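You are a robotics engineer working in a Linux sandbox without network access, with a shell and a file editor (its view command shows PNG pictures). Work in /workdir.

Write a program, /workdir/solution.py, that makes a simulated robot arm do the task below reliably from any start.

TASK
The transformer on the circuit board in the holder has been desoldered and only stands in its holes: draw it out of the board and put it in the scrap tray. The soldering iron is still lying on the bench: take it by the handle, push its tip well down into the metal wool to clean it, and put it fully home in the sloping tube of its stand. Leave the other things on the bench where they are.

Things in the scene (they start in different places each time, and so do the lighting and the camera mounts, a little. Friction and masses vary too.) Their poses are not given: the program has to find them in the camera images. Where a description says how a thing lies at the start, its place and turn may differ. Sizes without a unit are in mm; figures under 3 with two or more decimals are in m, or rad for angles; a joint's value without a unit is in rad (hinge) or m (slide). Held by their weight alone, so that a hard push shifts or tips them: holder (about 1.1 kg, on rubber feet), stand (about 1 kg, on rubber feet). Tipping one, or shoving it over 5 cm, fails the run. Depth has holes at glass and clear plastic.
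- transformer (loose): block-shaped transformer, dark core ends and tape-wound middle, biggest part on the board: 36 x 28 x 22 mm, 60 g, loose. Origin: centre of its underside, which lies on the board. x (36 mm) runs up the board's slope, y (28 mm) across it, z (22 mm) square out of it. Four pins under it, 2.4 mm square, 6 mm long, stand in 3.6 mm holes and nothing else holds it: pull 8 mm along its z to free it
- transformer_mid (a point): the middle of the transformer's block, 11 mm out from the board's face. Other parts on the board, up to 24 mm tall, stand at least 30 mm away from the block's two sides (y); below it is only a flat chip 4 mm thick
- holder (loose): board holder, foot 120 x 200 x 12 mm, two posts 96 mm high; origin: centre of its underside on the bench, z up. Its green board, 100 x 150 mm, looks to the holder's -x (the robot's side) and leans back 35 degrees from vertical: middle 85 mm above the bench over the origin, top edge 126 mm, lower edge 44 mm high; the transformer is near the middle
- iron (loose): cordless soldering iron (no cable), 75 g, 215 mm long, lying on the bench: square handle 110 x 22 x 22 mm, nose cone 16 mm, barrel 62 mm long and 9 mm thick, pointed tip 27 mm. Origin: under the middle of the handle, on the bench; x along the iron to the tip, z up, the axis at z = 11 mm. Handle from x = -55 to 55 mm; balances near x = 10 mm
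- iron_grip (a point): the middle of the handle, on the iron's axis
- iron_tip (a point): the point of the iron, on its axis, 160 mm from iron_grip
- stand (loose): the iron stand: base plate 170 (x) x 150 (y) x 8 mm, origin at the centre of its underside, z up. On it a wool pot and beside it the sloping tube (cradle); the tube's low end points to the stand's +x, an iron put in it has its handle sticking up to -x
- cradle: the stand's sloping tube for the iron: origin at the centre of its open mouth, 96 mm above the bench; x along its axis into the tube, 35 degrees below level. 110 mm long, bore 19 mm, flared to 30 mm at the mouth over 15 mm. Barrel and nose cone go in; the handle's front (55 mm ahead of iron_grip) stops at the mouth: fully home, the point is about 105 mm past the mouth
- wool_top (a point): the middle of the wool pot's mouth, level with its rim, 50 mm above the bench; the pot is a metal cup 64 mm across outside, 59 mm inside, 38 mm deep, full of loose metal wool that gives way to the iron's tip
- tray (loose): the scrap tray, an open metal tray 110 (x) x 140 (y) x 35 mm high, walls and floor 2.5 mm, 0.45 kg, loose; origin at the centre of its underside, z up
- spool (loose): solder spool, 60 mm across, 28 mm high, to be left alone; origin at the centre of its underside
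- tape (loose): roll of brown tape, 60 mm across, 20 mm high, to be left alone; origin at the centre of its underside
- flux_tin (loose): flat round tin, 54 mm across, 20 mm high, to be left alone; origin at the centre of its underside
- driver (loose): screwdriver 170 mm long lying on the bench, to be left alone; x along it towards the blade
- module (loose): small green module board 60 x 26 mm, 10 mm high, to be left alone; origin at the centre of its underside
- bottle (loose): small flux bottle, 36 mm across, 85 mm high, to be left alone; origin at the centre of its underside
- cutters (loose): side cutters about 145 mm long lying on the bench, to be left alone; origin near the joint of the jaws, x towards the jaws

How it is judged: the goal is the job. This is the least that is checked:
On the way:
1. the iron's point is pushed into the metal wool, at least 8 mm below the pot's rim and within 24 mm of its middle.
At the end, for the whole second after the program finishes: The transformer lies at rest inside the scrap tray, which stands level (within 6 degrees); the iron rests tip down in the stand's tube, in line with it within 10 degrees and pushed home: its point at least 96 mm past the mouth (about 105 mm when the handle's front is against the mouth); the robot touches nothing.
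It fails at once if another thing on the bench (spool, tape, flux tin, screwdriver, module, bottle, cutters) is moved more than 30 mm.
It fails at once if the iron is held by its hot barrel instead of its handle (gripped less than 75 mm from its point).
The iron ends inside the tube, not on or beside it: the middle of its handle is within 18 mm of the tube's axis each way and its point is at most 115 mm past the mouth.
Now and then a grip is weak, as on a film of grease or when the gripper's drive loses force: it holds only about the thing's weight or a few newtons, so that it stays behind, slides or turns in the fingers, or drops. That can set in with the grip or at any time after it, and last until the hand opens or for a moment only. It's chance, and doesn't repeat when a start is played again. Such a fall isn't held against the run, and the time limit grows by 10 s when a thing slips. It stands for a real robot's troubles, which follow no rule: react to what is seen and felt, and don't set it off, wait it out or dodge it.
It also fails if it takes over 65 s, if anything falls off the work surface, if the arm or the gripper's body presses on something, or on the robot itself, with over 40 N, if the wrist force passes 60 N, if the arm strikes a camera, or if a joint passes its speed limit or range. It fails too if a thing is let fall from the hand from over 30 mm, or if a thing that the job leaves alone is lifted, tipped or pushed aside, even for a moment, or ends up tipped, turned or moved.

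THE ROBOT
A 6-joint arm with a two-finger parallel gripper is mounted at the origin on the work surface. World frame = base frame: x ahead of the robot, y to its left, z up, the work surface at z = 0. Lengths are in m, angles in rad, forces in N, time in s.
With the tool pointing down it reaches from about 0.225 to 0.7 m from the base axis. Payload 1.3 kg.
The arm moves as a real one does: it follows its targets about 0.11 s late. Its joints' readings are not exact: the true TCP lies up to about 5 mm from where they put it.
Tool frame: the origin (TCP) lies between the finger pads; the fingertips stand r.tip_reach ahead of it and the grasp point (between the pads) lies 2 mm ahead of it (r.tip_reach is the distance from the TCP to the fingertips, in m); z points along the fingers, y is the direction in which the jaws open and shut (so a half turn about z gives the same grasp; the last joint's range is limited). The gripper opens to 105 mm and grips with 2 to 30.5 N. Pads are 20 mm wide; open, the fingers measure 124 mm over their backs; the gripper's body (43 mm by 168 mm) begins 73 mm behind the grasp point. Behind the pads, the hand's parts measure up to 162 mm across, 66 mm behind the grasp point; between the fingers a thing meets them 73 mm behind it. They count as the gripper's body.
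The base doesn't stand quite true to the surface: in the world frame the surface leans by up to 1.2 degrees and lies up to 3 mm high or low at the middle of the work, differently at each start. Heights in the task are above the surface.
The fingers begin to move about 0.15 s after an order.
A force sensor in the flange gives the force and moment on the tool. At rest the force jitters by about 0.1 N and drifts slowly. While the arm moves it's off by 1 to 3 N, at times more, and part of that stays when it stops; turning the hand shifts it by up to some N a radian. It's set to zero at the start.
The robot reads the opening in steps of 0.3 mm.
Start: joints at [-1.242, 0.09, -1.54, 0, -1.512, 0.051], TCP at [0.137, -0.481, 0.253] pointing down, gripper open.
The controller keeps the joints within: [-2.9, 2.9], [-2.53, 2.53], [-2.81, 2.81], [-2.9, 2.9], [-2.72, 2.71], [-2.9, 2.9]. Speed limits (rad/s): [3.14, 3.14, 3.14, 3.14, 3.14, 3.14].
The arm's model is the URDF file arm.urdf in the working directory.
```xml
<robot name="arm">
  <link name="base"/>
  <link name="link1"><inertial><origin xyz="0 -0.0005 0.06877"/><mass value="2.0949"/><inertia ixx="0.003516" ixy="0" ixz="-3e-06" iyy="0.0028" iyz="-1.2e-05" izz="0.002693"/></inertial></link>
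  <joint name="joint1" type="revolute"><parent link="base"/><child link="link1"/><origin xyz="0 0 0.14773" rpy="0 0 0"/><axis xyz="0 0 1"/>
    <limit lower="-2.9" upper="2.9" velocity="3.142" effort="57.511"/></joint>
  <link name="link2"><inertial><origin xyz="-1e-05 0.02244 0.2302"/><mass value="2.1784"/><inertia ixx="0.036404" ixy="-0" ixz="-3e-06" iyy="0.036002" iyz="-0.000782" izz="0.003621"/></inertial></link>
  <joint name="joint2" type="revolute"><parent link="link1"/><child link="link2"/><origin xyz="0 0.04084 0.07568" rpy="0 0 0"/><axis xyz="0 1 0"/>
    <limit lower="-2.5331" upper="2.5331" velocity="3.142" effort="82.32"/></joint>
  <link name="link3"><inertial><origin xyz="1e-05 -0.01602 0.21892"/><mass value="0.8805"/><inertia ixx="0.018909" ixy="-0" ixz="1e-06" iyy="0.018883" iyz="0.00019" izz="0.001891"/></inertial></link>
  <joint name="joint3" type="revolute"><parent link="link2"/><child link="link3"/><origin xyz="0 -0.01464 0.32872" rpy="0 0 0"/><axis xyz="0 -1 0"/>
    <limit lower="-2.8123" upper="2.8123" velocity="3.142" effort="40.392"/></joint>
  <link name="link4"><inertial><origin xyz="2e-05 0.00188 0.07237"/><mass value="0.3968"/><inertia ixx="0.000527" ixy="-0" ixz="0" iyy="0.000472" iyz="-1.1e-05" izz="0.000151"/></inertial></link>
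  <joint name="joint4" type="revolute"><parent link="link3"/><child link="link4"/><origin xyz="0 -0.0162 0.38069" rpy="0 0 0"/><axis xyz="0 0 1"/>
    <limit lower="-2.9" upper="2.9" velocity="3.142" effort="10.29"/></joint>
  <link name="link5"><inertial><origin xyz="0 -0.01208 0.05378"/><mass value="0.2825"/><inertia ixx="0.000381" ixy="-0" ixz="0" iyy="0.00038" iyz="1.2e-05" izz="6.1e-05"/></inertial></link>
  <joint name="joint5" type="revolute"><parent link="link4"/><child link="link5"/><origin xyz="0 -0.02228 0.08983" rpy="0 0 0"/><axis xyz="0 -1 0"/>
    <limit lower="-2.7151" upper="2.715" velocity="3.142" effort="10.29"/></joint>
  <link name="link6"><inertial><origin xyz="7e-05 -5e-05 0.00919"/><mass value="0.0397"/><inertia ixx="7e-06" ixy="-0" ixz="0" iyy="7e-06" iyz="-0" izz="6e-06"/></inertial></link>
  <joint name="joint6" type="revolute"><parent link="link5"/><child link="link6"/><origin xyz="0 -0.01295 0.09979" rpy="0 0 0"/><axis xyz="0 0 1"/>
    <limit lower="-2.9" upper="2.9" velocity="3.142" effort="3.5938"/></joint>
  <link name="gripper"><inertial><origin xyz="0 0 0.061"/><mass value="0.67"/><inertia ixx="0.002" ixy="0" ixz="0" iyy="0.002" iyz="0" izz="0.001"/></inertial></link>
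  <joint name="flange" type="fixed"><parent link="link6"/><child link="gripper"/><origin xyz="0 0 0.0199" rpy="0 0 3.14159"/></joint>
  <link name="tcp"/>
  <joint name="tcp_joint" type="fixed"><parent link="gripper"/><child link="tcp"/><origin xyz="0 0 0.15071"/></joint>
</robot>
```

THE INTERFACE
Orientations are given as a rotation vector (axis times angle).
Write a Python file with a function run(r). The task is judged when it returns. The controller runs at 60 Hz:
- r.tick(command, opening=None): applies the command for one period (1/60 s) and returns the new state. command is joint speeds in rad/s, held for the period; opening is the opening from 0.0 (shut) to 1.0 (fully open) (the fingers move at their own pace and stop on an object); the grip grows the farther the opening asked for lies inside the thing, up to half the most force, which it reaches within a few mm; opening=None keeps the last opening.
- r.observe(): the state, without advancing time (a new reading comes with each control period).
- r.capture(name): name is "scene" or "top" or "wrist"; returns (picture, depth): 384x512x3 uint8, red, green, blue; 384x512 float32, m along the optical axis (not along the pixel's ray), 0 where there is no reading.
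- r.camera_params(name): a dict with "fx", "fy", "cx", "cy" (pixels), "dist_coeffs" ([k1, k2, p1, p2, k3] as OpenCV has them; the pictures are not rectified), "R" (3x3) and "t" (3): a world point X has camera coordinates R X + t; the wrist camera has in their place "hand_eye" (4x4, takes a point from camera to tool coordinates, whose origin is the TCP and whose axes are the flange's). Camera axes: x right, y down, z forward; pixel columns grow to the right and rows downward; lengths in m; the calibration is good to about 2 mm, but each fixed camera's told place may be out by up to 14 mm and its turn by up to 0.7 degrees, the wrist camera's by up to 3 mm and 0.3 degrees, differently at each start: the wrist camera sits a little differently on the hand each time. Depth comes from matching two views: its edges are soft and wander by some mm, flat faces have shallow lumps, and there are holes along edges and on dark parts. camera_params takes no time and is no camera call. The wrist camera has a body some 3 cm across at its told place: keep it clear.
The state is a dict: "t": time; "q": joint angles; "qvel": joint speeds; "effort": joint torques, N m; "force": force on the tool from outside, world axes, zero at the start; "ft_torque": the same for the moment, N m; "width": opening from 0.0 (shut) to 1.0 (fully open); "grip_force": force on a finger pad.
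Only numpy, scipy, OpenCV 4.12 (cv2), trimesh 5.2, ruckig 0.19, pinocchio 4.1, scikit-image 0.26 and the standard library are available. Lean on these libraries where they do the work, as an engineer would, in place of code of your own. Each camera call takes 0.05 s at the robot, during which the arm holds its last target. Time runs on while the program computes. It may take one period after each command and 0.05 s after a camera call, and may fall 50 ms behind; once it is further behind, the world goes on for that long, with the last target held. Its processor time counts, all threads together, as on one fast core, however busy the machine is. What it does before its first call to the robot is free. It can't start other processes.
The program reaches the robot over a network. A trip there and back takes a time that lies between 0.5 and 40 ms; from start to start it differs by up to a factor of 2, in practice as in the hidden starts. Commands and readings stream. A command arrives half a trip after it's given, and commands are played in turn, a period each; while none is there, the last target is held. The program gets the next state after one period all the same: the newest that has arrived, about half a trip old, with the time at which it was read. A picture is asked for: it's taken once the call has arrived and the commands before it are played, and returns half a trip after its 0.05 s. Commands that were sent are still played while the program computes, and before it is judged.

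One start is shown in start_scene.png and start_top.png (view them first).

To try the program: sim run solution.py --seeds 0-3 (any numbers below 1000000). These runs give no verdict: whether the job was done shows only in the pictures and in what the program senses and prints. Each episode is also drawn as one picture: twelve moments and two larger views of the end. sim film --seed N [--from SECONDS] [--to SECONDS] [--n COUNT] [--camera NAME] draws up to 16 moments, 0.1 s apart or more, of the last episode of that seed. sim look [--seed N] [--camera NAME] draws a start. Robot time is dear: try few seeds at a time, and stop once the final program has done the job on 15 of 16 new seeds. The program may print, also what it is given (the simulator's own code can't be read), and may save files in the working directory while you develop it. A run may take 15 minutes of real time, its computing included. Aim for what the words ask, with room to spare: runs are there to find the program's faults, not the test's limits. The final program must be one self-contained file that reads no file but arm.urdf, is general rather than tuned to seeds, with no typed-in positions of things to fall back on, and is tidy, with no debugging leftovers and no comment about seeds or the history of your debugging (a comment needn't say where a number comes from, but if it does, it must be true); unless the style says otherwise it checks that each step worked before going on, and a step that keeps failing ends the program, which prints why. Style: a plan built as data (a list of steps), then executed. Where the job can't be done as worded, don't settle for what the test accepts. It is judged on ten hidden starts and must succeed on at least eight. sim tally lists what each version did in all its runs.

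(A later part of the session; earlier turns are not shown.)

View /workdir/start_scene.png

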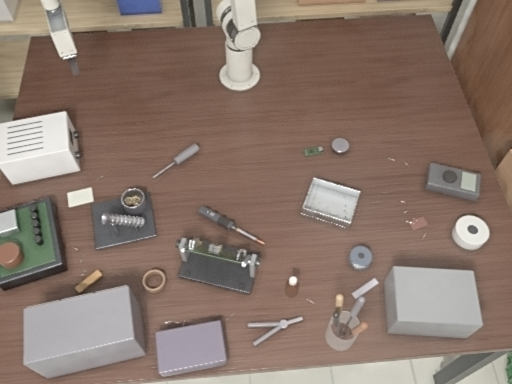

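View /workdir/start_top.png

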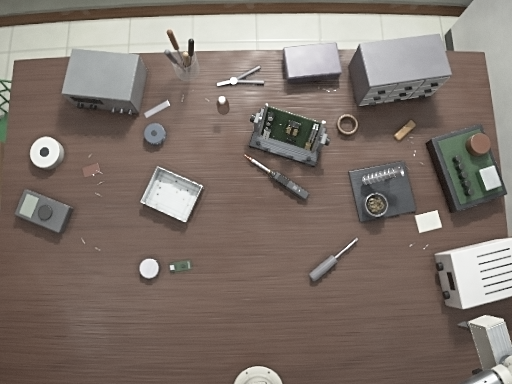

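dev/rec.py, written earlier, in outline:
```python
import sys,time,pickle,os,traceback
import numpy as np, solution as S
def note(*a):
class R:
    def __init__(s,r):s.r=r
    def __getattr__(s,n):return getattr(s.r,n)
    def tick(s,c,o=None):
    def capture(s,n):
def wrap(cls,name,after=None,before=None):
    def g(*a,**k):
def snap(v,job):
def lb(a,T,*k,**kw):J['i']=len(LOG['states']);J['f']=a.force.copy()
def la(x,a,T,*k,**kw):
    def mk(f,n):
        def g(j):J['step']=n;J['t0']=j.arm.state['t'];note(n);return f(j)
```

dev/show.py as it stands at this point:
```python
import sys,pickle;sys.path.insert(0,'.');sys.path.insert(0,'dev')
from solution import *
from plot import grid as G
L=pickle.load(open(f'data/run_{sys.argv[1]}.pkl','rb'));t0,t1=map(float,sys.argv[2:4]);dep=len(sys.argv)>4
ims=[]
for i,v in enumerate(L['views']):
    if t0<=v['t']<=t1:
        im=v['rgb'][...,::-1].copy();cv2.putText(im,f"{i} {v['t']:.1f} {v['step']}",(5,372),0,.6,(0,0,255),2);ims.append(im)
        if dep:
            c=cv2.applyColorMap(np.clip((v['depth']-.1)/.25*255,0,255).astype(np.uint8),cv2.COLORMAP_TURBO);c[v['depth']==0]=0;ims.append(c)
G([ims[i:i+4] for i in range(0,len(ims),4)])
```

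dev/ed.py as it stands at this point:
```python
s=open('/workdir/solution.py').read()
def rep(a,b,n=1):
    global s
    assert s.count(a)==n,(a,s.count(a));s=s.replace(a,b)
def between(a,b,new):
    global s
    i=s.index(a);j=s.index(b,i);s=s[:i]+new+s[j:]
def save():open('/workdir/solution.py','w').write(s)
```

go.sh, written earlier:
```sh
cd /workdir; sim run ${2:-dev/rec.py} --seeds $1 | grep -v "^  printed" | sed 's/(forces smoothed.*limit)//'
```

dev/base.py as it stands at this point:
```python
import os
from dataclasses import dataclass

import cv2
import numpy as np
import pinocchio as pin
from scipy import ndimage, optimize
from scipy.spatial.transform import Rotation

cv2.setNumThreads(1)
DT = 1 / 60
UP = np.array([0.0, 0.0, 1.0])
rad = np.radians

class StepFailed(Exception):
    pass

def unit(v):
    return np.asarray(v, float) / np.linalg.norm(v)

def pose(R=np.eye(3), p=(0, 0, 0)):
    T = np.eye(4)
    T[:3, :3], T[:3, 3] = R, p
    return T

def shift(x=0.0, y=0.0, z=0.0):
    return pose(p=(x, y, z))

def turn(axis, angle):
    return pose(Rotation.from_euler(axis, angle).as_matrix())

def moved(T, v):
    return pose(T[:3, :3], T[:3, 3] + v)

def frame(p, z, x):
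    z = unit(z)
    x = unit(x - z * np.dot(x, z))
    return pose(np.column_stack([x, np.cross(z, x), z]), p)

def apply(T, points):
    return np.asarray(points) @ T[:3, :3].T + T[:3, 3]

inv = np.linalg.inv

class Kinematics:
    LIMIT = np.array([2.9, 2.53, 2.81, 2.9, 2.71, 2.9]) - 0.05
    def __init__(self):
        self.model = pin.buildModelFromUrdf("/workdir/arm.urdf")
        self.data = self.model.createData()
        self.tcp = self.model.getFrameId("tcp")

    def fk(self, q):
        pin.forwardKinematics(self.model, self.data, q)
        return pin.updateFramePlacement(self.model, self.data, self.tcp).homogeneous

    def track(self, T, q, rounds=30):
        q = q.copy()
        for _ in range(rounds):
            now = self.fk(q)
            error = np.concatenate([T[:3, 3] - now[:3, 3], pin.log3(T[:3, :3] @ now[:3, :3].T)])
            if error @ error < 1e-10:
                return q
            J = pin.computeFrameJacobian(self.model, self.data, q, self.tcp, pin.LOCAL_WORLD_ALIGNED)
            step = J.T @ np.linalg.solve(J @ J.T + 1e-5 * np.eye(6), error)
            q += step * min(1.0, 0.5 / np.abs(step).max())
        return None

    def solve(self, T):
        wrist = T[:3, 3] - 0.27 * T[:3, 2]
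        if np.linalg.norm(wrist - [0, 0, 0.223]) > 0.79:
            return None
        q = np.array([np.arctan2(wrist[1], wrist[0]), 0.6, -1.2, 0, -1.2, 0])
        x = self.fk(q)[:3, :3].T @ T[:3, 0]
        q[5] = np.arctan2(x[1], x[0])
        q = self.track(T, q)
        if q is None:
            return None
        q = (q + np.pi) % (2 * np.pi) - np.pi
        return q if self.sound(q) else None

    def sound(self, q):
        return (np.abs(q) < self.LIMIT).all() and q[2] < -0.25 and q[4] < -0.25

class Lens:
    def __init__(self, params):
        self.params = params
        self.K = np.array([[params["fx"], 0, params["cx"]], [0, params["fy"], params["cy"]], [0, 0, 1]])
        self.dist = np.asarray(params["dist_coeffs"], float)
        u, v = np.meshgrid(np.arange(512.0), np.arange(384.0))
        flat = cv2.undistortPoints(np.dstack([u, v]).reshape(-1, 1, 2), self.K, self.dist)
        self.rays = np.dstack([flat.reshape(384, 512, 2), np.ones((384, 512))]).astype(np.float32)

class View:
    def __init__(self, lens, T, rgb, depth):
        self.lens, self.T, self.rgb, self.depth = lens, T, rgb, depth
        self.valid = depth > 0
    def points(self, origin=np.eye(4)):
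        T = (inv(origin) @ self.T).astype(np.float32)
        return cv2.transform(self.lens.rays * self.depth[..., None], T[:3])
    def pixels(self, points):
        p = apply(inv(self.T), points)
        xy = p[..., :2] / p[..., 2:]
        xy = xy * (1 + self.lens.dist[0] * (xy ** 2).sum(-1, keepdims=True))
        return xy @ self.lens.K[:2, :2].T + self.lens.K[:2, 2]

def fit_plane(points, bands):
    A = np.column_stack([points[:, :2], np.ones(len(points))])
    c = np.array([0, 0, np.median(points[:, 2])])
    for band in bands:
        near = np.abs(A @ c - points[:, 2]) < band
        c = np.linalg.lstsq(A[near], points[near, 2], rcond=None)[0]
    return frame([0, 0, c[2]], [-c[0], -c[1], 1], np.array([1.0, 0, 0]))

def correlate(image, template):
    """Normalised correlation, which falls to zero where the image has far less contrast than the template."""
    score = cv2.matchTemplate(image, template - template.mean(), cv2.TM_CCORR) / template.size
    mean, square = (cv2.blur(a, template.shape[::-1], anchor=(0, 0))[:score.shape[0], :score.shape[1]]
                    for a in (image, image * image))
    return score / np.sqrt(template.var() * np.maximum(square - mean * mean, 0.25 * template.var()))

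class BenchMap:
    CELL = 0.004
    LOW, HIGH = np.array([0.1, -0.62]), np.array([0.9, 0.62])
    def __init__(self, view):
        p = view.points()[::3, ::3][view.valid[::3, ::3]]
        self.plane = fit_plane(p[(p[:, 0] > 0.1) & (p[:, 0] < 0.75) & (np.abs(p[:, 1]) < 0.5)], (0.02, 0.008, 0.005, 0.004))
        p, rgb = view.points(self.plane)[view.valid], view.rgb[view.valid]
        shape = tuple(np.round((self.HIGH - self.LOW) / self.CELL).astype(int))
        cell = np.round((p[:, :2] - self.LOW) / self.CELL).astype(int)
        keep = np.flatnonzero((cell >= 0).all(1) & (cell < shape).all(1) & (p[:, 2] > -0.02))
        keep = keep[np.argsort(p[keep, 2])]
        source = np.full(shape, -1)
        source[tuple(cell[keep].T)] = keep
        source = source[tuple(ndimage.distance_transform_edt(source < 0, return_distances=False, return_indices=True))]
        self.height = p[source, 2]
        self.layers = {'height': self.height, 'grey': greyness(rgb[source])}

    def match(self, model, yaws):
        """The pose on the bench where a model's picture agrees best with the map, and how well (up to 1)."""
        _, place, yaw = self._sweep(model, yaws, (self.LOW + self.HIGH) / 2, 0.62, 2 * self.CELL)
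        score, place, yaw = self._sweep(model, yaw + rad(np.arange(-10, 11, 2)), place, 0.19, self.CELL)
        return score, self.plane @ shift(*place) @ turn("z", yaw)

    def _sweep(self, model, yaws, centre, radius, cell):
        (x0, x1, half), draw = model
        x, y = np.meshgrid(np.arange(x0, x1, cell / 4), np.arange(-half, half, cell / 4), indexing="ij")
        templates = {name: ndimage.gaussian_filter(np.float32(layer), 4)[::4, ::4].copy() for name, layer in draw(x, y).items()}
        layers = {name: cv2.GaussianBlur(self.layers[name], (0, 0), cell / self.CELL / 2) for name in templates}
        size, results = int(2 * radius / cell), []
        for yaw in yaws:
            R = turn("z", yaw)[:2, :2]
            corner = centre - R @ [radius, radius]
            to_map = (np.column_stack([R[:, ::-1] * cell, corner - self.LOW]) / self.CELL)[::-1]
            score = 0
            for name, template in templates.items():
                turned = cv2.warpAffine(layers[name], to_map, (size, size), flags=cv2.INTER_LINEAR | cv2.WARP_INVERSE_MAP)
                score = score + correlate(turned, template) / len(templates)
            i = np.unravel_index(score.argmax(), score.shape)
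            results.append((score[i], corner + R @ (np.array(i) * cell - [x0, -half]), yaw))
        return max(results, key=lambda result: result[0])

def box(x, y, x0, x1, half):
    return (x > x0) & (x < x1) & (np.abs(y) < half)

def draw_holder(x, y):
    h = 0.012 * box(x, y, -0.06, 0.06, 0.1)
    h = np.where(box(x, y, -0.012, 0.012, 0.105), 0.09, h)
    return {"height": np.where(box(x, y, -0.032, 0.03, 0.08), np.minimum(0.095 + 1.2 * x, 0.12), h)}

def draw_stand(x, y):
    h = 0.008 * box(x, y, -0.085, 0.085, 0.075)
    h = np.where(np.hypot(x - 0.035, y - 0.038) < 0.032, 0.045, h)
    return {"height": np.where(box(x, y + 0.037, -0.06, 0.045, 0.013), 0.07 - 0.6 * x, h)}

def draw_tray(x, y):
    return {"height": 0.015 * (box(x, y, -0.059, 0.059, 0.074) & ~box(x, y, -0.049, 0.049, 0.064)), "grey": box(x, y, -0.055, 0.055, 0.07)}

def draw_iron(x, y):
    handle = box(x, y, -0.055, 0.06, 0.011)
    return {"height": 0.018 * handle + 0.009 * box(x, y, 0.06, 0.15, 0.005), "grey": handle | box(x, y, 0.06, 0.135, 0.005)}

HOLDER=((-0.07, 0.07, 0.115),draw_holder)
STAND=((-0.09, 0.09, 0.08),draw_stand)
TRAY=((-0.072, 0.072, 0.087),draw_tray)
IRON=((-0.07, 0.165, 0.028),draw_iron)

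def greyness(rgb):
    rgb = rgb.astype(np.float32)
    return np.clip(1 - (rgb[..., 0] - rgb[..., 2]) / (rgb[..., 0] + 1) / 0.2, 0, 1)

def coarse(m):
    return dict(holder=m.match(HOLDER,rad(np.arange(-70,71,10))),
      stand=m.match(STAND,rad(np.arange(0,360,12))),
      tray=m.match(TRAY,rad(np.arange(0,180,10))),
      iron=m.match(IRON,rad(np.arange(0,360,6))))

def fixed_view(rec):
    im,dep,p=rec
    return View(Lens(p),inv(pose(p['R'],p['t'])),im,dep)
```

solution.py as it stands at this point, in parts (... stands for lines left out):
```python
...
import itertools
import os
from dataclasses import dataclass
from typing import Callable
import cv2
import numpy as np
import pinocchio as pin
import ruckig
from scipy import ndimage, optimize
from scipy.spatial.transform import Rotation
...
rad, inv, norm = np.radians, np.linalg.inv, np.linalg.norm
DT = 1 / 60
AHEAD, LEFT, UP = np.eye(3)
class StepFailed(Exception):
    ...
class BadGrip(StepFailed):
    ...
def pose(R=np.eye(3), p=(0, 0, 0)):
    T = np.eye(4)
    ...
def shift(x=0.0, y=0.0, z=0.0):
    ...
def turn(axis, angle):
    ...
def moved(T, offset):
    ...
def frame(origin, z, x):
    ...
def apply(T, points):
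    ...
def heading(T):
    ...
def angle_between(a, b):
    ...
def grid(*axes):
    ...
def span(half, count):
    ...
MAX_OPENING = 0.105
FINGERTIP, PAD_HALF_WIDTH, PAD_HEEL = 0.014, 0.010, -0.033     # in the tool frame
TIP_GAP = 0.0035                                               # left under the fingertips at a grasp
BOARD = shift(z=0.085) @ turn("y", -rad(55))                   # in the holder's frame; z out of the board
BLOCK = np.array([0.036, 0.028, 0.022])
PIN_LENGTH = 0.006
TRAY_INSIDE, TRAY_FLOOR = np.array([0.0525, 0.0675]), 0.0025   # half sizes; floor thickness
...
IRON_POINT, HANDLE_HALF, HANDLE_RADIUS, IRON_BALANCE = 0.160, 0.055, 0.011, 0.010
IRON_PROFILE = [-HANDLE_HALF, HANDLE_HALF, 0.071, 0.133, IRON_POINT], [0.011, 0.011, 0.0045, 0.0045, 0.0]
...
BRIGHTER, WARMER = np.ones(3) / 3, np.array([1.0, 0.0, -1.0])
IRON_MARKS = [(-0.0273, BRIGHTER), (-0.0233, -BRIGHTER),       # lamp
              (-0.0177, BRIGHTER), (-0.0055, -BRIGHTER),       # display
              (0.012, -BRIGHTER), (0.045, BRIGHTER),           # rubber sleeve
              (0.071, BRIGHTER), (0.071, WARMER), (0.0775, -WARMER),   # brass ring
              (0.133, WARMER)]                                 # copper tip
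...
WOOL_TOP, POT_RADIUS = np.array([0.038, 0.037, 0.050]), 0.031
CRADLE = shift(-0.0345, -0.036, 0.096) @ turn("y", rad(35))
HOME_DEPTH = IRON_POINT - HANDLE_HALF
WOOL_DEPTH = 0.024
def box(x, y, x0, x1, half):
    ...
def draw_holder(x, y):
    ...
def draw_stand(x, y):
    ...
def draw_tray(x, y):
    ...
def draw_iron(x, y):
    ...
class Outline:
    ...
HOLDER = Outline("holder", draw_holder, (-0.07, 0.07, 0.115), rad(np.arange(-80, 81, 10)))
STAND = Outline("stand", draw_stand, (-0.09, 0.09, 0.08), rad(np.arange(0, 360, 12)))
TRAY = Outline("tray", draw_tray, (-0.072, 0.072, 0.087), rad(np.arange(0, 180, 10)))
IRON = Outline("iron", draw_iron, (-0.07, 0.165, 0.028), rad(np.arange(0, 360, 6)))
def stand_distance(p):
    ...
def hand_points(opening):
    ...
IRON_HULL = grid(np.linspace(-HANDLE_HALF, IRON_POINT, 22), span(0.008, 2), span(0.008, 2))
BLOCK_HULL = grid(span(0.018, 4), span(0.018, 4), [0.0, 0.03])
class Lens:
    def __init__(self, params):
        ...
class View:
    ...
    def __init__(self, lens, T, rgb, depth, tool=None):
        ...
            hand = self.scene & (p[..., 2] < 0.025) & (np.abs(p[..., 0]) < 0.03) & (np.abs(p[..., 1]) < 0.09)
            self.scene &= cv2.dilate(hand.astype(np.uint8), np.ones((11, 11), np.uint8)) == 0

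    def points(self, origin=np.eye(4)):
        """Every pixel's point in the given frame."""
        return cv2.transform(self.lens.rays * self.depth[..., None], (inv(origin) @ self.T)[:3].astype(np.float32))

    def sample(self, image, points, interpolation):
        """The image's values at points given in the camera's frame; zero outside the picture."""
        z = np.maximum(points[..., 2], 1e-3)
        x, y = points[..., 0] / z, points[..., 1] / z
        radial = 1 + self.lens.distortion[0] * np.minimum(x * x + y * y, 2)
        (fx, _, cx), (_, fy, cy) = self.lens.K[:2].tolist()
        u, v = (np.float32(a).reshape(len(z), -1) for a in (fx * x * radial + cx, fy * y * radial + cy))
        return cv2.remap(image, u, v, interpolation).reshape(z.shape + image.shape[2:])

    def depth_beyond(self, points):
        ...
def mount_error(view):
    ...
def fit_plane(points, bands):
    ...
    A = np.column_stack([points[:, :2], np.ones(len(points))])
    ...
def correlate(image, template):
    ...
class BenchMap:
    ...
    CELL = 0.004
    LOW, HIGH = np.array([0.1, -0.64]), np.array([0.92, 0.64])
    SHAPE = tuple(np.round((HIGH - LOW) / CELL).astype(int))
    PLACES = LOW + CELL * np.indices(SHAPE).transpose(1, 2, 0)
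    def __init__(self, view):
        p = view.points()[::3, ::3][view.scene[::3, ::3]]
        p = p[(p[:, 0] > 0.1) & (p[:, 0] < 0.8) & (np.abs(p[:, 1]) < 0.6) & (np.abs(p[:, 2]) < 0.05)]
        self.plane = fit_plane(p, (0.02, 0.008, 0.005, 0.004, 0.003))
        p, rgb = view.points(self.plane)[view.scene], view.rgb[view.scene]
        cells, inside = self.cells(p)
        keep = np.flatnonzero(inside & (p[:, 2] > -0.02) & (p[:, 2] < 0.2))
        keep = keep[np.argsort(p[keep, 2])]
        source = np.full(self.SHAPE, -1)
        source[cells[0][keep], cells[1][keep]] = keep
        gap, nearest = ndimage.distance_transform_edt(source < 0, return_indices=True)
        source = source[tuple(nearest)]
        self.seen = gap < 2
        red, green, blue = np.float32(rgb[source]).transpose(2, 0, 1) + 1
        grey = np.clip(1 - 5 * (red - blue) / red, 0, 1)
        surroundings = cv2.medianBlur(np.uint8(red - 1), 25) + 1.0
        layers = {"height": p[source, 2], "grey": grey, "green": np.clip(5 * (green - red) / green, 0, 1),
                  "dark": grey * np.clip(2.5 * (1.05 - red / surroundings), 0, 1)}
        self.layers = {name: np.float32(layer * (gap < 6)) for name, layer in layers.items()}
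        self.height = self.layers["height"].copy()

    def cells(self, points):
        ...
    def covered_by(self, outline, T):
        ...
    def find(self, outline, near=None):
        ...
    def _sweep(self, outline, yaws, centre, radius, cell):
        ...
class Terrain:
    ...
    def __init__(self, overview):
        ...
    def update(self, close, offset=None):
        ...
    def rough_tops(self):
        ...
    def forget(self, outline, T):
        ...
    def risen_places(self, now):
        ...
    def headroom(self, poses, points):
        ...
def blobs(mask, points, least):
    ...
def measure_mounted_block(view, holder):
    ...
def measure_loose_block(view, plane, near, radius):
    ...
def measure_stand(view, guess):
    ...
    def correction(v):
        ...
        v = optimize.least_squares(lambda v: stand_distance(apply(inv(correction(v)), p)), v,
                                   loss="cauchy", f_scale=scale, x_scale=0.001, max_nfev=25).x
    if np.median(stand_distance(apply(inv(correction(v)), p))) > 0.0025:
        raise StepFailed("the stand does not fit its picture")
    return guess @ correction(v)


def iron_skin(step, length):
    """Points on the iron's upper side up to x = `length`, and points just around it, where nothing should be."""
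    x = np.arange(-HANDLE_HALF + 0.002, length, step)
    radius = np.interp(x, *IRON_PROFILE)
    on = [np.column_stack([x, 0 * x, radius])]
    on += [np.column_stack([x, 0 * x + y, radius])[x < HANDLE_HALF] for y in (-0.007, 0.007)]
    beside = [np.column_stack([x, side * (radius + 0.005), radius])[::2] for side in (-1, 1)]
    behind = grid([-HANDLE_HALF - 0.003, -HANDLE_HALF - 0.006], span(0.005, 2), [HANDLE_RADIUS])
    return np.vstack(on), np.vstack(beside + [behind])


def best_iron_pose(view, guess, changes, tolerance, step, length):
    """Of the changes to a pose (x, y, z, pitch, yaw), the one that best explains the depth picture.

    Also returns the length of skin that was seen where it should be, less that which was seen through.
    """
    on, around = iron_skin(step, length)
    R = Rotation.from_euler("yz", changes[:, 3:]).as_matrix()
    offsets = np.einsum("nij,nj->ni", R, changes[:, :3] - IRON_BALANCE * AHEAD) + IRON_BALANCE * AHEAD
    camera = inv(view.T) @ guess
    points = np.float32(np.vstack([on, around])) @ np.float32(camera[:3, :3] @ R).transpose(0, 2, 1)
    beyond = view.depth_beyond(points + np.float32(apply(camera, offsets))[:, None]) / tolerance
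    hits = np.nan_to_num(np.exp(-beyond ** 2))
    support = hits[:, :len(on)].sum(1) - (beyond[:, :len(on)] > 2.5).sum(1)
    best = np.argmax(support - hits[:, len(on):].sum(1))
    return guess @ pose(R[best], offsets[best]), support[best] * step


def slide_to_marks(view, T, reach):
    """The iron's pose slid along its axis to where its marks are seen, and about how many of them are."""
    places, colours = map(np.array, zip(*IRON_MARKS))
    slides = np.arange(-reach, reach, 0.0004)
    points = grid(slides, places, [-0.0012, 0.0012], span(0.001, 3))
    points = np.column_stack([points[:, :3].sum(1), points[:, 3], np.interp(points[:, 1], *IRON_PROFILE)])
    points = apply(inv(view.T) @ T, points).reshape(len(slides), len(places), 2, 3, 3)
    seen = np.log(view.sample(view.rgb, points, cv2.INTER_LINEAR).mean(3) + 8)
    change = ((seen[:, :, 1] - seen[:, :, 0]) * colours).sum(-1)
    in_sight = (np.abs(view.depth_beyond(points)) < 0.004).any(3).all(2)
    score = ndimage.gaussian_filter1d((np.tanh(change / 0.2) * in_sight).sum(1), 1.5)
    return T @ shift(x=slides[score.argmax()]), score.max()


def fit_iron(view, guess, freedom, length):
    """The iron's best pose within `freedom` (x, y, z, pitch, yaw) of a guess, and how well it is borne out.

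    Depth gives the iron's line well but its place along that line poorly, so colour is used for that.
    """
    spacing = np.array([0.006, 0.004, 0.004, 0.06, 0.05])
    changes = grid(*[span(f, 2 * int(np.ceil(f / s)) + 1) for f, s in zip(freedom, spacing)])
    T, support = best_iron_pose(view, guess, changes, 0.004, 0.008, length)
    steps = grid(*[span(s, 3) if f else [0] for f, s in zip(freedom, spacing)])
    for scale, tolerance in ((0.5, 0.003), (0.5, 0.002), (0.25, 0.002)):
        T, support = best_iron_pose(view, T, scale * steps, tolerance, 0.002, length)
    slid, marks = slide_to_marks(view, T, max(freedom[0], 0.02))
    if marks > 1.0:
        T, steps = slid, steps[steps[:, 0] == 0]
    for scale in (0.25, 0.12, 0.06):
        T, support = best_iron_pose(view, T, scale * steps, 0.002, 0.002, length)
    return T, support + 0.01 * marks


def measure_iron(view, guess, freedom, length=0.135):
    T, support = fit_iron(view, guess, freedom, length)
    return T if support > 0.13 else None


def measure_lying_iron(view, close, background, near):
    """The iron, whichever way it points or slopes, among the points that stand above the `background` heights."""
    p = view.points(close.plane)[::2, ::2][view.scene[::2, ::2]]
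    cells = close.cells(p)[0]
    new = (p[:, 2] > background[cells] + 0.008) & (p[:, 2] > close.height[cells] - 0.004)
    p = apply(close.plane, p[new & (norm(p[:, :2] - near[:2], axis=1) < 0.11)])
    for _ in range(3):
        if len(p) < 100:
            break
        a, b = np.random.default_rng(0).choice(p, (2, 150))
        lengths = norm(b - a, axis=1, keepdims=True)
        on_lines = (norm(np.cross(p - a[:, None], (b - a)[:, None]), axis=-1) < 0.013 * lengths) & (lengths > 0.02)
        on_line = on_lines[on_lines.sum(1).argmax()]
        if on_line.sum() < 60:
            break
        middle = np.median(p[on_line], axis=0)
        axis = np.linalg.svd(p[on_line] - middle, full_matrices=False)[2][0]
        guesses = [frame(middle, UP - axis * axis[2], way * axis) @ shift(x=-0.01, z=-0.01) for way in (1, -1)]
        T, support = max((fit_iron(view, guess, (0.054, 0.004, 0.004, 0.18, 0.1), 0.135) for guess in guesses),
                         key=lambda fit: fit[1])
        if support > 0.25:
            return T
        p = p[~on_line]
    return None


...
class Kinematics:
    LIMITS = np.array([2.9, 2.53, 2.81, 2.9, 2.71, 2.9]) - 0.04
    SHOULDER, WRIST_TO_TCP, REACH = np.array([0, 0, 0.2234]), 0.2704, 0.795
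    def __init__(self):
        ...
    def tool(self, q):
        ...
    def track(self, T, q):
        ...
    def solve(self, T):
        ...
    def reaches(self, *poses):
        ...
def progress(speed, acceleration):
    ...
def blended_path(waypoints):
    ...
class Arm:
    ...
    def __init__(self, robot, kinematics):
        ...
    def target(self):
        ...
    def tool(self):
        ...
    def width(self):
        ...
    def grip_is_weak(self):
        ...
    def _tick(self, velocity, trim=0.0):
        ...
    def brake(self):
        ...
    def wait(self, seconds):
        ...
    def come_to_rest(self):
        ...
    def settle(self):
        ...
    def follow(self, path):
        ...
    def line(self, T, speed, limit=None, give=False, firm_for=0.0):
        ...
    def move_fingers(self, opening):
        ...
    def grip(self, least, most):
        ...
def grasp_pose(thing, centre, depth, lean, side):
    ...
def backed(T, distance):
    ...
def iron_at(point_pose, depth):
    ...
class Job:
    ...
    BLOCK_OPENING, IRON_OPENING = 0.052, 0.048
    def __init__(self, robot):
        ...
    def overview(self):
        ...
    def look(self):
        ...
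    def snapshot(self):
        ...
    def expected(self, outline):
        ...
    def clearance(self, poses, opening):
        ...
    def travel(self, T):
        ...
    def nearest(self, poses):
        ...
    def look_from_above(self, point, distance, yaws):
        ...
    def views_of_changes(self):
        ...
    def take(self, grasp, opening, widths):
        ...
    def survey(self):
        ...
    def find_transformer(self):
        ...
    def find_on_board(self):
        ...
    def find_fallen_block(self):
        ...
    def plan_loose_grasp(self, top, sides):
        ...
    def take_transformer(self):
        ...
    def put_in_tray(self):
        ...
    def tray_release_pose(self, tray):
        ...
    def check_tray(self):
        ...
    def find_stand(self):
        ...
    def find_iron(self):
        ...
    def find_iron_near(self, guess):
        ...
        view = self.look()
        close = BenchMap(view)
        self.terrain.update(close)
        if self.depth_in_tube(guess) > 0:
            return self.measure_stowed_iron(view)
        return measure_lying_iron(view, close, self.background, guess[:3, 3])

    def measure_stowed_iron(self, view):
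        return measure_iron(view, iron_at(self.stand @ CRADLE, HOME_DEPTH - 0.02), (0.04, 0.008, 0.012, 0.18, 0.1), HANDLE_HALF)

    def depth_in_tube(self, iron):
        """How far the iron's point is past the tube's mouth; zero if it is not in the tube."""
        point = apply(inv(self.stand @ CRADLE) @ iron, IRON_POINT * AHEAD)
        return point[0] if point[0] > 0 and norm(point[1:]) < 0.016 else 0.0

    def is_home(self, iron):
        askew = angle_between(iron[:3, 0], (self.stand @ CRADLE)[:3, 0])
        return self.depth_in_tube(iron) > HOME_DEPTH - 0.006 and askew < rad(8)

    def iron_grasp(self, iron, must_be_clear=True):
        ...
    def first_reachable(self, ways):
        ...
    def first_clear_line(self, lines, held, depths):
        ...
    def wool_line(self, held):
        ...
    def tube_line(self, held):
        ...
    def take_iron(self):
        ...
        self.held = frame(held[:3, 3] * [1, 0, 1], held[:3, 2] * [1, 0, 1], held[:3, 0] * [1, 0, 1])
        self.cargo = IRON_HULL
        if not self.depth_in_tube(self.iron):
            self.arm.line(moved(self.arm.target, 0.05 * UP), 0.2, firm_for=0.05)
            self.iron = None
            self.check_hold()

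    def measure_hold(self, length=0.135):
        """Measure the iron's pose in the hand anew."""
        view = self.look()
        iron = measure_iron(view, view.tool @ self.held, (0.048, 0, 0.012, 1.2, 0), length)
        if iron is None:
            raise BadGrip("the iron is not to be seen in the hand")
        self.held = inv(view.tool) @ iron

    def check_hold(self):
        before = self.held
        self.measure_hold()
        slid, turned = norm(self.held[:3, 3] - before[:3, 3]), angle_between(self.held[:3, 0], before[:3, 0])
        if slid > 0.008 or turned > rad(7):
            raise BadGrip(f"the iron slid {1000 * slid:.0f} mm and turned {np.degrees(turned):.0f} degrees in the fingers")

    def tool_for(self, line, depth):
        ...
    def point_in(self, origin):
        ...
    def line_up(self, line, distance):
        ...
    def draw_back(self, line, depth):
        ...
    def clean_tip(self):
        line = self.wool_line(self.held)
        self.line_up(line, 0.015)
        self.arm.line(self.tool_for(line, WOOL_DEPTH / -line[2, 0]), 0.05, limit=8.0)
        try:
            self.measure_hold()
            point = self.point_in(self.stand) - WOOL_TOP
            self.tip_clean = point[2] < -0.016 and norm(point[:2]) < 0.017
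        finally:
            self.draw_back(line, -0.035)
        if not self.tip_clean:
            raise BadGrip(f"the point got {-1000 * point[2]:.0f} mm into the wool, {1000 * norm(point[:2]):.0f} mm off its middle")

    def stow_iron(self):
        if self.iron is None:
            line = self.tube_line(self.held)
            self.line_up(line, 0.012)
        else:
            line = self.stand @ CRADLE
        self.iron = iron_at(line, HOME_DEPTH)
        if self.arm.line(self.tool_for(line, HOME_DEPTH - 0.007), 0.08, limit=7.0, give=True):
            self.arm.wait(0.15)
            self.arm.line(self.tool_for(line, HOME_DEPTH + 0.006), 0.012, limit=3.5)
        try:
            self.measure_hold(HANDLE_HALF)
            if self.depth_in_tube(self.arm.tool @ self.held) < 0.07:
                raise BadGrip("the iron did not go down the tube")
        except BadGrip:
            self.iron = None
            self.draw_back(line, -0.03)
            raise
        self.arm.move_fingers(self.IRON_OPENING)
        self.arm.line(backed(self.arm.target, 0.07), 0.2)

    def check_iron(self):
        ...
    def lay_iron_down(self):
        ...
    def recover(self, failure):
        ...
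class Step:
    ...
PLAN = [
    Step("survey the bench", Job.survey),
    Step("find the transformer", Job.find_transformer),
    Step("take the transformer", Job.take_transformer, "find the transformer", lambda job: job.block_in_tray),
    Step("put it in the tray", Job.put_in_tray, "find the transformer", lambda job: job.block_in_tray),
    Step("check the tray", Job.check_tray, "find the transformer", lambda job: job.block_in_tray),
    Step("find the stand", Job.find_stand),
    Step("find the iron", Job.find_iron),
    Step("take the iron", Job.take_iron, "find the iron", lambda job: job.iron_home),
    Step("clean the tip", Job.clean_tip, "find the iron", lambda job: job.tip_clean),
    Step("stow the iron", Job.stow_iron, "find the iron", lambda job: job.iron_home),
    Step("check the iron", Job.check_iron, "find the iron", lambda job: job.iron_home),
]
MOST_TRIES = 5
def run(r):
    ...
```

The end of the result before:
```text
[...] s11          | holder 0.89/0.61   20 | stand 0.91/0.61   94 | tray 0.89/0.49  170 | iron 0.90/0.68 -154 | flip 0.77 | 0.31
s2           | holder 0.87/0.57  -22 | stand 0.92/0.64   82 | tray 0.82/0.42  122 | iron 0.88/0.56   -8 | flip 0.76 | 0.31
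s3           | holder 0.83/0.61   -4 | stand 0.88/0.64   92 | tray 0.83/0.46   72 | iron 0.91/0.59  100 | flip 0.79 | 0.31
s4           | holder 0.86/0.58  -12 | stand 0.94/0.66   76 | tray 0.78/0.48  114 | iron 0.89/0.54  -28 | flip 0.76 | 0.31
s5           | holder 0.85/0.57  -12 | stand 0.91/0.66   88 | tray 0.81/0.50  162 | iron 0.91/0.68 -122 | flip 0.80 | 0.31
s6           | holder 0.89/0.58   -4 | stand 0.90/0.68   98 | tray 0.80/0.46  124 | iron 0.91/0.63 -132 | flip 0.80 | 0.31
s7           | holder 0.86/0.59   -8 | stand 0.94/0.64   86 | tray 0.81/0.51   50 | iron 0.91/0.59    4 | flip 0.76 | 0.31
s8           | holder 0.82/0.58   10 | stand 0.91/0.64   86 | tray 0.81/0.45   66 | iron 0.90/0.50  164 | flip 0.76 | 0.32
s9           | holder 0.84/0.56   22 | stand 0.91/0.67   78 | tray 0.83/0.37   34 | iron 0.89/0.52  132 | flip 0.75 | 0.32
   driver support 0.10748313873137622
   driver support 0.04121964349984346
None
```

```bash
cd /workdir; cat > dev/mk.sh <<'E'
# usage: mk.sh name "[(step,delay),...]"
cat > /workdir/dev/$1.py <<F
import sys;sys.path.insert(0,'/workdir/dev')
from rec import *
FAULTS=$2
def hook(o):
    if not LOG['states']:return o
    t=LOG['states'][-1]['t']
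    if FAULTS and J.get('step')==FAULTS[0][0] and t>J['t0']+FAULTS[0][1]:
        FAULTS.pop(0);J['until']=t+.25;J['w']=LOG['states'][-1]['width']+.04;note('  INJECT')
    return J['w'] if t<J.get('until',0) else o
R.hook=hook
F
E
bash dev/mk.sh f1 "[('take the transformer',3.05),('clean the tip',1.3)]"; rm data/run_*.txt; bash dev/go.sh 2 dev/f1.py; tail -n 100 data/run_*.txt
```

```text
seed 2: ran (48.71 s, 0.85 s of it while the program computed)
  peaks : {'wrist_N': 6.78, 'joint_speed': 0.73}
    6.3 s, put it in the tray: the thing slipped out of the fingers
    29.5 s, clean the tip: the thing slipped out of the fingers
    The iron's point is 145 mm past the tube's mouth.
    Done after 47.2 s.
    tag 638_101
seed 2 drawn, picture: /workdir/pics/film_22_2.png
1 run
0.0 survey the bench
0.0 find the transformer
2.5 take the transformer
4.1   line True lim 9.0 maxF 1.7 endF [ 1.   0.2 -0.7] left 0.0
4.6   grip 28.0 15.2
5.3   line True lim 14.0 maxF 2.7 endF [ 0.  -0.2 -1.5] left 0.0
5.7   INJECT
6.0 put it in the tray
6.9 find the transformer
11.5 take the transformer
13.7   line True lim 9.0 maxF 1.6 endF [ 0.4 -0.6 -1.5] left 0.0
14.3   grip 29.2 14.8
15.0   line True lim 14.0 maxF 1.7 endF [-0.9  0.  -0.6] left 0.0
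15.7 put it in the tray
18.8   line True lim 5.0 maxF 2.1 endF [ 0.6  0.4 -0.4] left 0.0
20.5 check the tray
20.7 find the stand
22.8 find the iron
24.5 take the iron
26.2   line True lim 9.0 maxF 1.6 endF [ 0.1 -0.1 -0.2] left 0.0
26.8   grip 21.9 15.2
27.6   held [-10.    0.    5.2] 20.2 side 1.0 F 15.2
27.6 clean the tip
29.0   INJECT
29.5   held [-10.    0.    5.2] 20.2 side 1.0 F 0.0
30.1 find the iron
32.8 take the iron
34.9   line True lim 9.0 maxF 2.0 endF [-0.9 -0.1 -0.7] left 0.0
35.6   grip 21.9 15.2
36.4   held [-9.  -0.   5.3] 19.8 side 1.0 F 15.2
36.4 clean the tip
38.1   held [-9.3 -0.   5.5] 19.6 side 1.0 F 15.2
39.9   line True lim 8.0 maxF 1.8 endF [-0.1 -0.1 -0.9] left 0.0
40.0   held [-9.  -0.   5.3] 20.0 side 1.0 F 15.2
40.0   point in line [27.9 -0.2 -0.5] wool [  7.5  -0.2 -24.4]
40.8 stow the iron
42.3   held [-9.2 -0.   5.5] 19.8 side 1.0 F 15.2
44.6   line True lim 7.0 maxF 2.2 endF [-0.1  1.4 -0.1] left 0.0
45.6   line False lim 3.5 maxF 5.2 endF [-0.5 -4.4  2.7] left 3.7
45.7   held [ 6.8 -0.  11.1] 19.6 side 1.0 F 15.2
47.0 check the iron
```

```bash
cd /workdir; python3 dev/show.py 638_101 7 48
```

View /workdir/m.png

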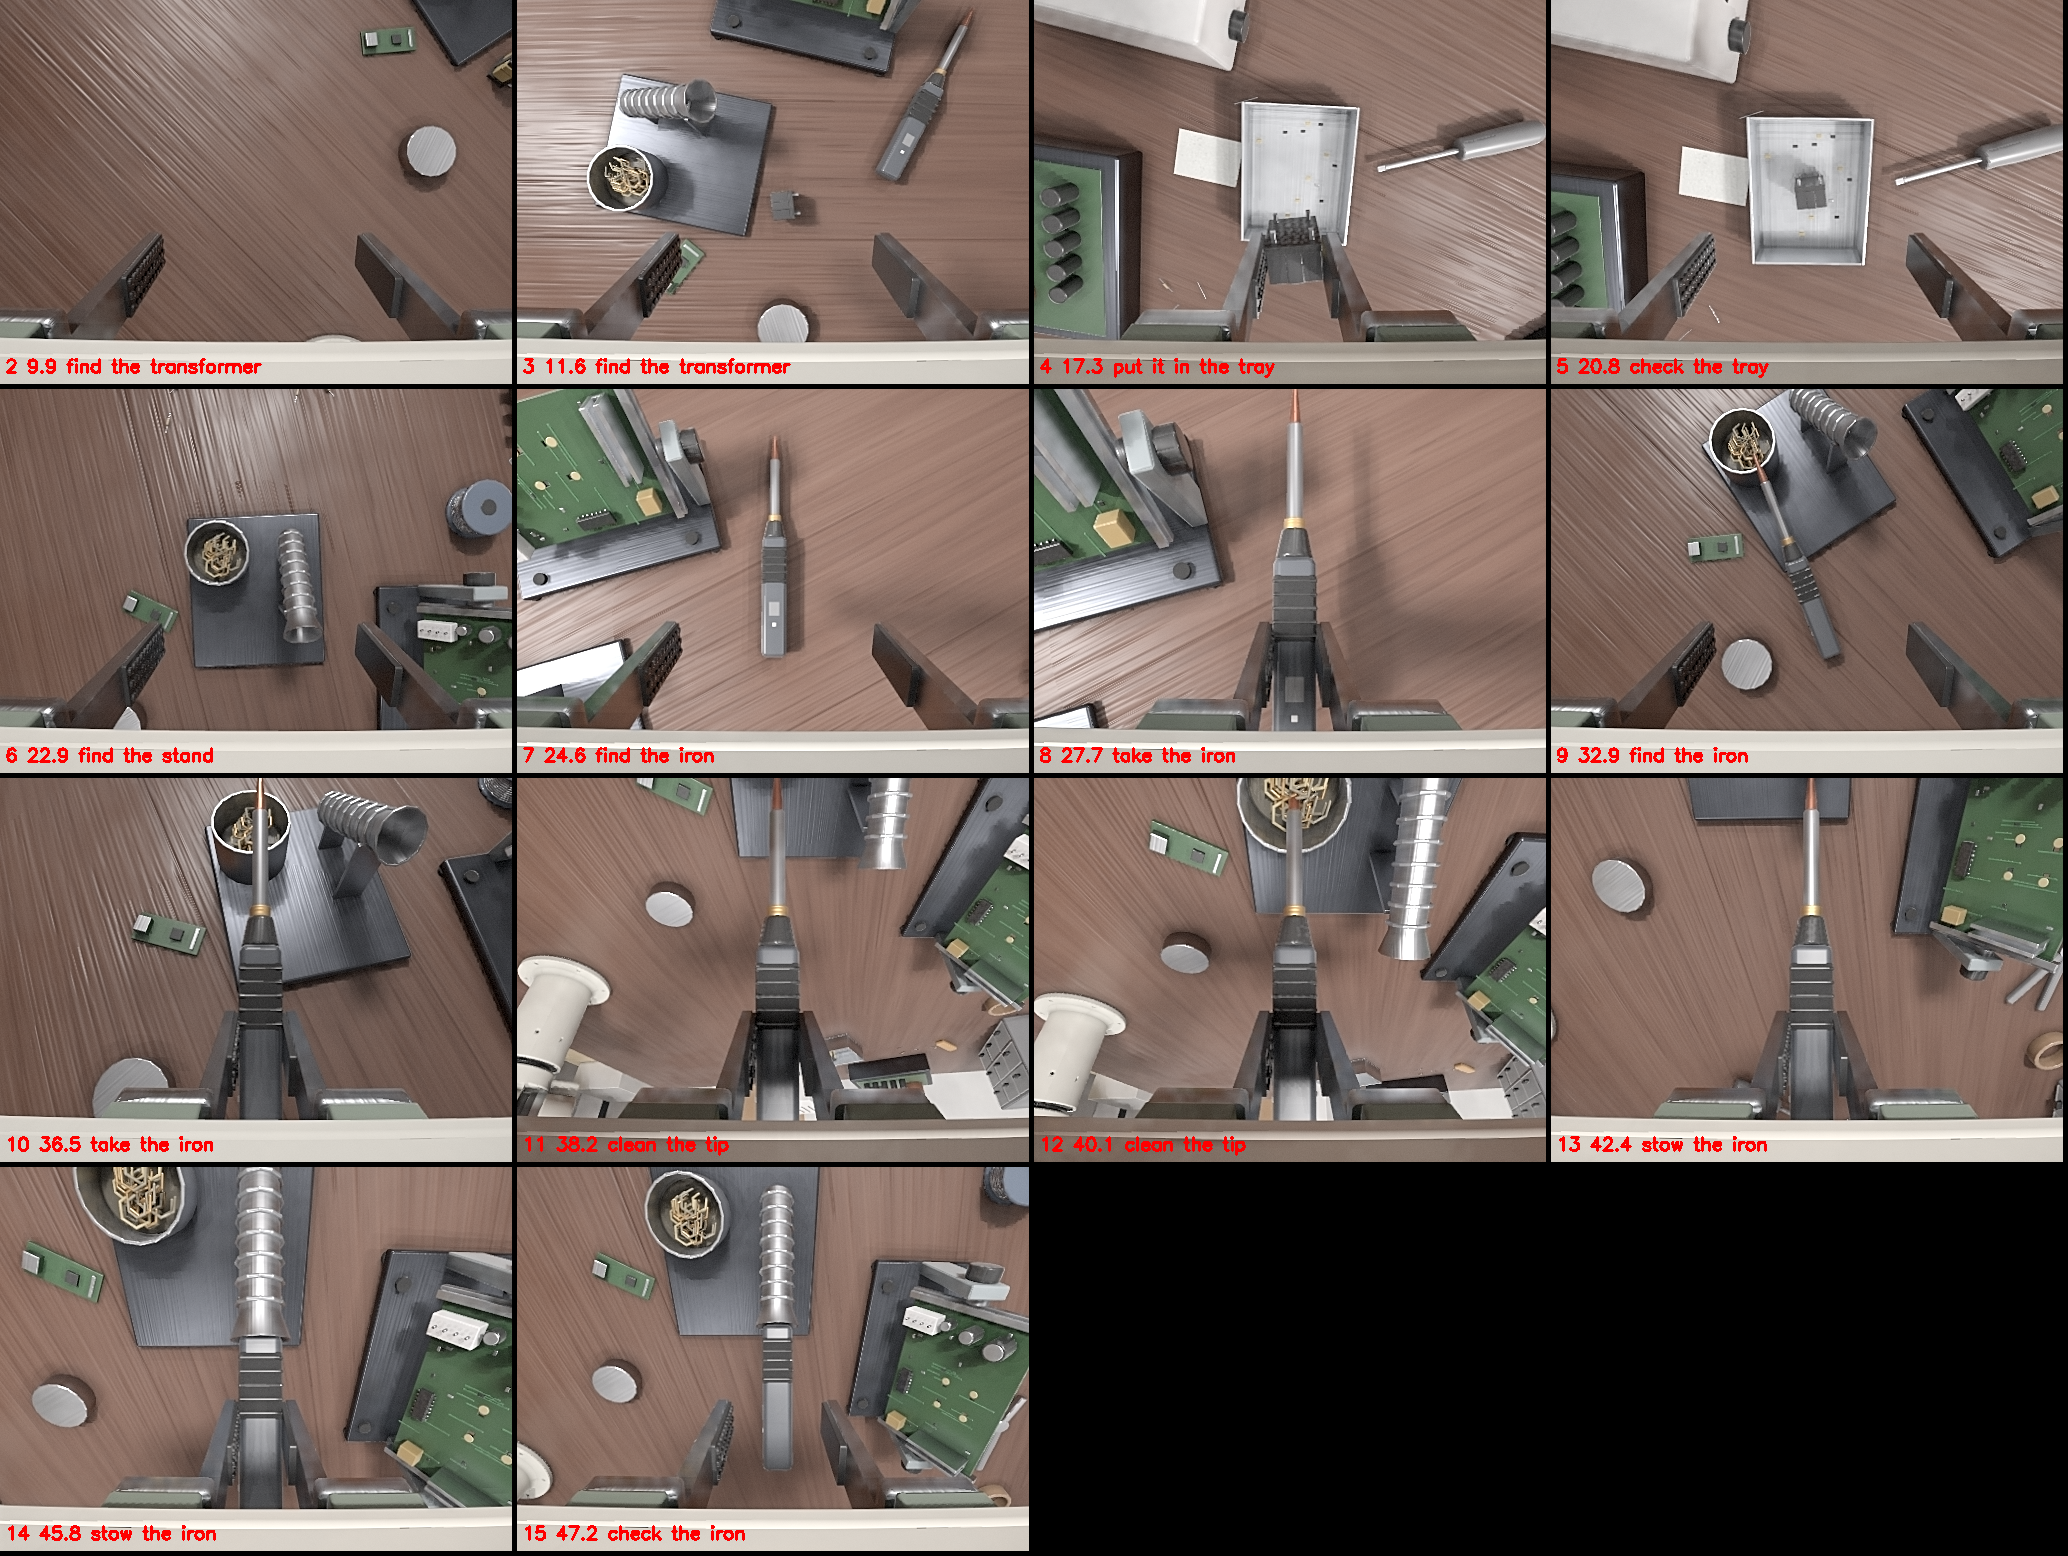

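```bash
cd /workdir; python3 - <<'E'
import sys;sys.path.insert(0,'dev')
from ed import *
rep('''        p, rgb = view.points(self.plane)[view.scene], view.rgb[view.scene]
''','''        p = view.points(self.plane)
        arm = cv2.dilate(np.uint8((view.depth > 0) & (p[..., 2] > 0.2)), np.ones((13, 13), np.uint8)) > 0
        p, rgb = p[view.scene & ~arm], view.rgb[view.scene & ~arm]
''')
rep(" & (p[:, 2] > -0.02) & (p[:, 2] < 0.2))"," & (p[:, 2] > -0.02))")
between('def slide_to_marks','def fit_iron','''def slide_to_marks(view, T, slides):
    """The iron's pose after the slide along its axis that best fits its marks and its butt; and a count of the marks."""
    camera = inv(view.T) @ T
    places, colours = map(np.array, zip(*IRON_MARKS))
    points = grid(slides, places, [-0.0028, -0.0018, -0.0008, 0.0008, 0.0018, 0.0028], span(0.001, 2))
    points = np.column_stack([points[:, :3].sum(1), points[:, 3], np.interp(points[:, 1], *IRON_PROFILE)])
    points = apply(camera, points).reshape(len(slides), len(places), 2, 6, 3)
    seen = np.log(np.median(view.sample(view.rgb, points, cv2.INTER_LINEAR), axis=3) + 8)
    change = ((seen[:, :, 1] - seen[:, :, 0]) * colours).sum(-1)
    in_sight = (np.abs(view.depth_beyond(points)) < 0.004).any(3).all(2)
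    score = (np.tanh(change / 0.2) * in_sight).sum(1)

    points = grid(slides, [-1, 1], np.arange(0.003, 0.02, 0.002))
    points = np.outer(points[:, 0] + points[:, 1] * points[:, 2] - HANDLE_HALF, AHEAD) + HANDLE_RADIUS * UP
    beyond = view.depth_beyond(apply(camera, points).reshape(len(slides), 2, -1, 3))
    score -= 0.3 * ((np.abs(beyond[:, 0]) < 0.003).sum(1) + (beyond[:, 1] > 0.005).sum(1))
    score = ndimage.gaussian_filter1d(score, 2.0)
    return T @ shift(x=slides[score.argmax()]), score.max()


''')
rep('''    slid, marks = slide_to_marks(view, T, max(freedom[0], 0.02))
    if marks > 1.0:''','''    slid, marks = slide_to_marks(view, T, np.arange(-freedom[0], freedom[0], 0.0004) + (inv(T) @ guess)[0, 3])
    if marks > 0.8:''')
rep('''    def sample(self''','''    def blank(self, mask):
        """Treat the depth of these pixels as unknown."""
        self.depth = np.where(mask, np.float32(0), self.depth)

    def sample(self''')
between('    def measure_stowed_iron','    def depth_in_tube','''    def without_tube(self, view):
        """The view with the tube blanked out, as it is easily taken for more of the iron's handle."""
        p = view.points(self.stand @ CRADLE)
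        view.blank((p[..., 0] > -0.002) & (norm(p[..., 1:], axis=-1) < 0.025))
        return view

    def measure_stowed_iron(self, view):
        guess = iron_at(self.stand @ CRADLE, HOME_DEPTH - 0.015)
        return measure_iron(self.without_tube(view), guess, (0.03, 0.008, 0.012, 0.18, 0.1))

''')
rep("return self.depth_in_tube(iron) > HOME_DEPTH - 0.006 and","return -0.006 < self.depth_in_tube(iron) - HOME_DEPTH < 0.01 and")
rep('''    def measure_hold(self, length=0.135):
        """Measure the iron's pose in the hand anew."""
        view = self.look()
''','''    def measure_hold(self):
        """Measure the iron's pose in the hand anew."""
        view = self.without_tube(self.look())
''')
rep("1.2, 0), length)","1.2, 0))")
rep("self.measure_hold(HANDLE_HALF)","self.measure_hold()")
import ed
ed.s=ed.s.replace(", length=0.135","").replace(", 0.135) for guess",") for guess").replace("iron_skin(step, length)","iron_skin(step)").replace("step, length):","step):").replace("freedom, length)","freedom)").replace(", length)\n    steps",")\n    steps").replace("0.002, length)","0.002)").replace("0.002, length, step)","0.002, 0.135, step)").replace(" up to x = `length`","")
save()
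E
grep -n "length" solution.py
cat > dev/t7.py <<'E'
import sys,pickle,time,glob;sys.path.insert(0,'.');sys.path.insert(0,'dev')
from solution import *
import solution as S
np.set_printoptions(precision=1,suppress=True)
last={}
f0=S.slide_to_marks
def g(*a):r=f0(*a);last['m']=r[1];return r
S.slide_to_marks=g
f1=S.fit_iron
def g1(*a):r=f1(*a);last['s']=r[1];return r
S.fit_iron=g1
for f in sorted(glob.glob(sys.argv[1])):
    L=pickle.load(open(f,'rb'));lens=Lens(L['views'][0]['p']);j=Job.__new__(Job);j.stand=L['job'].get('stand');print(f)
    for i,d in enumerate(L['views']):
        v=View(lens,d['T'],d['rgb'],d['depth'],d['tool']);t=time.time()
        if d['step']=='check the iron':
            I=j.measure_stowed_iron(v);print('  final',apply(inv(j.stand@CRADLE)@I,[.16,0,0])*1e3,np.degrees(angle_between(I[:3,0],(j.stand@CRADLE)[:3,0])).round(1),'marks %.1f sup %.2f'%(last['m'],last['s']))
        elif d['step'] in('take the iron','clean the tip','stow the iron') and '642' not in f:
            I=measure_iron(j.without_tube(v),d['tool']@d['held'],(0.048, 0, 0.012, 1.2, 0));H=inv(d['tool'])@I
            print('  ',i,d['step'],H[:3,3]*1e3,np.degrees(np.arcsin(H[2,0])).round(1),'marks %.1f sup %.2f'%(last['m'],last['s']),round(time.time()-t,2))
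    if len(L['top'])>1:
        ms=[BenchMap(View(Lens(p),inv(pose(p['R'],p['t'])),im,dep)) for im,dep,p in L['top']];T=Terrain(ms[0])
        for m in ms[1:]:print([p[:2]*1e3 for p in T.risen_places(m)])
E
python3 dev/t7.py 'data/run_*.pkl'
```

```text
5:Poses are 4x4 matrices; lengths are in m.
397:    """A block lying within `radius` of the point `near`: the pose of the middle of its top and its two sides' lengths."""
447:    Also returns the length of skin that was seen where it should be, less that which was seen through.
515:        lengths = norm(b - a, axis=1, keepdims=True)
516:        on_lines = (norm(np.cross(p - a[:, None], (b - a)[:, None]), axis=-1) < 0.013 * lengths) & (lengths > 0.02)
677:        length = max(norm(travel), 0.15 * norm(spin), 1e-4)
680:        for s in progress(speed / length, 0.8 / length):
681:            if s * length < firm_for and self.grip_is_weak:
data/run_638_101.pkl
   8 take the iron [-10.    0.    5.2] 20.2 marks 8.2 sup 0.38 0.03
   10 take the iron [-9.2  0.   5.6] 19.6 marks 5.1 sup 0.35 0.03
   11 clean the tip [-8.7  0.   5.5] 19.8 marks 4.3 sup 0.33 0.03
   12 clean the tip [-8.9  0.   5.7] 19.6 marks 4.5 sup 0.32 0.03
   13 stow the iron [-9.1 -0.   5.6] 19.8 marks 5.1 sup 0.35 0.03
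   14 stow the iron [ 7.4 -0.  11.3] 19.6 marks 1.8 sup 0.24 0.03
  final [103.   -1.9   8.5] 4.3 marks 1.9 sup 0.30
[array([100., 216.]), array([404., 132.]), array([ 904., -600.])]
[array([380., 144.]), array([ 432., -404.]), array([348.,  80.])]
data/run_642_101.pkl
data/run_665_139.pkl
   6 take the iron [-9.   0.   5.9] 20.2 marks 9.0 sup 0.39 0.02
   7 clean the tip [-9.   0.   6.2] 20.0 marks 8.8 sup 0.38 0.02
   8 clean the tip [-9.   0.   5.9] 20.0 marks 8.9 sup 0.38 0.02
   9 stow the iron [-8.6  0.   6.3] 20.0 marks 9.1 sup 0.39 0.02
   10 stow the iron [-9.1 -0.   6.2] 19.8 marks 5.5 sup 0.28 0.02
  final [105.5  -1.2   7.7] 4.3 marks 5.2 sup 0.32
data/run_667_100.pkl
   6 take the iron [-9.5  0.   7.4] -0.2 marks 7.8 sup 0.37 0.03
   7 clean the tip [-10.1  -0.    7.2] -0.2 marks 8.2 sup 0.36 0.03
   8 clean the tip [-9.6 -0.   7.5] -0.4 marks 8.2 sup 0.36 0.02
   9 stow the iron [-9.8  0.   7.4] -0.0 marks 8.0 sup 0.37 0.02
   10 stow the iron [-10.1   0.    7. ] -0.7 marks 5.6 sup 0.29 0.02
  final [103.   -2.6   8.4] 4.4 marks 5.5 sup 0.32
data/run_721_087.pkl
   6 take the iron [10.1 -0.   6.4] 20.2 marks 5.3 sup 0.35 0.02
   7 clean the tip [10.3  0.   6.4] 20.0 marks 5.3 sup 0.33 0.02
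   8 clean the tip [10.5 -0.   6.3] 20.0 marks 5.4 sup 0.33 0.02
   9 stow the iron [9.9 0.  6.5] 20.0 marks 4.9 sup 0.34 0.02
   10 stow the iron [10.5 -0.   6.3] 19.8 marks 4.8 sup 0.33 0.02
  final [103.4  -5.6   8.3] 4.4 marks 5.3 sup 0.33
```

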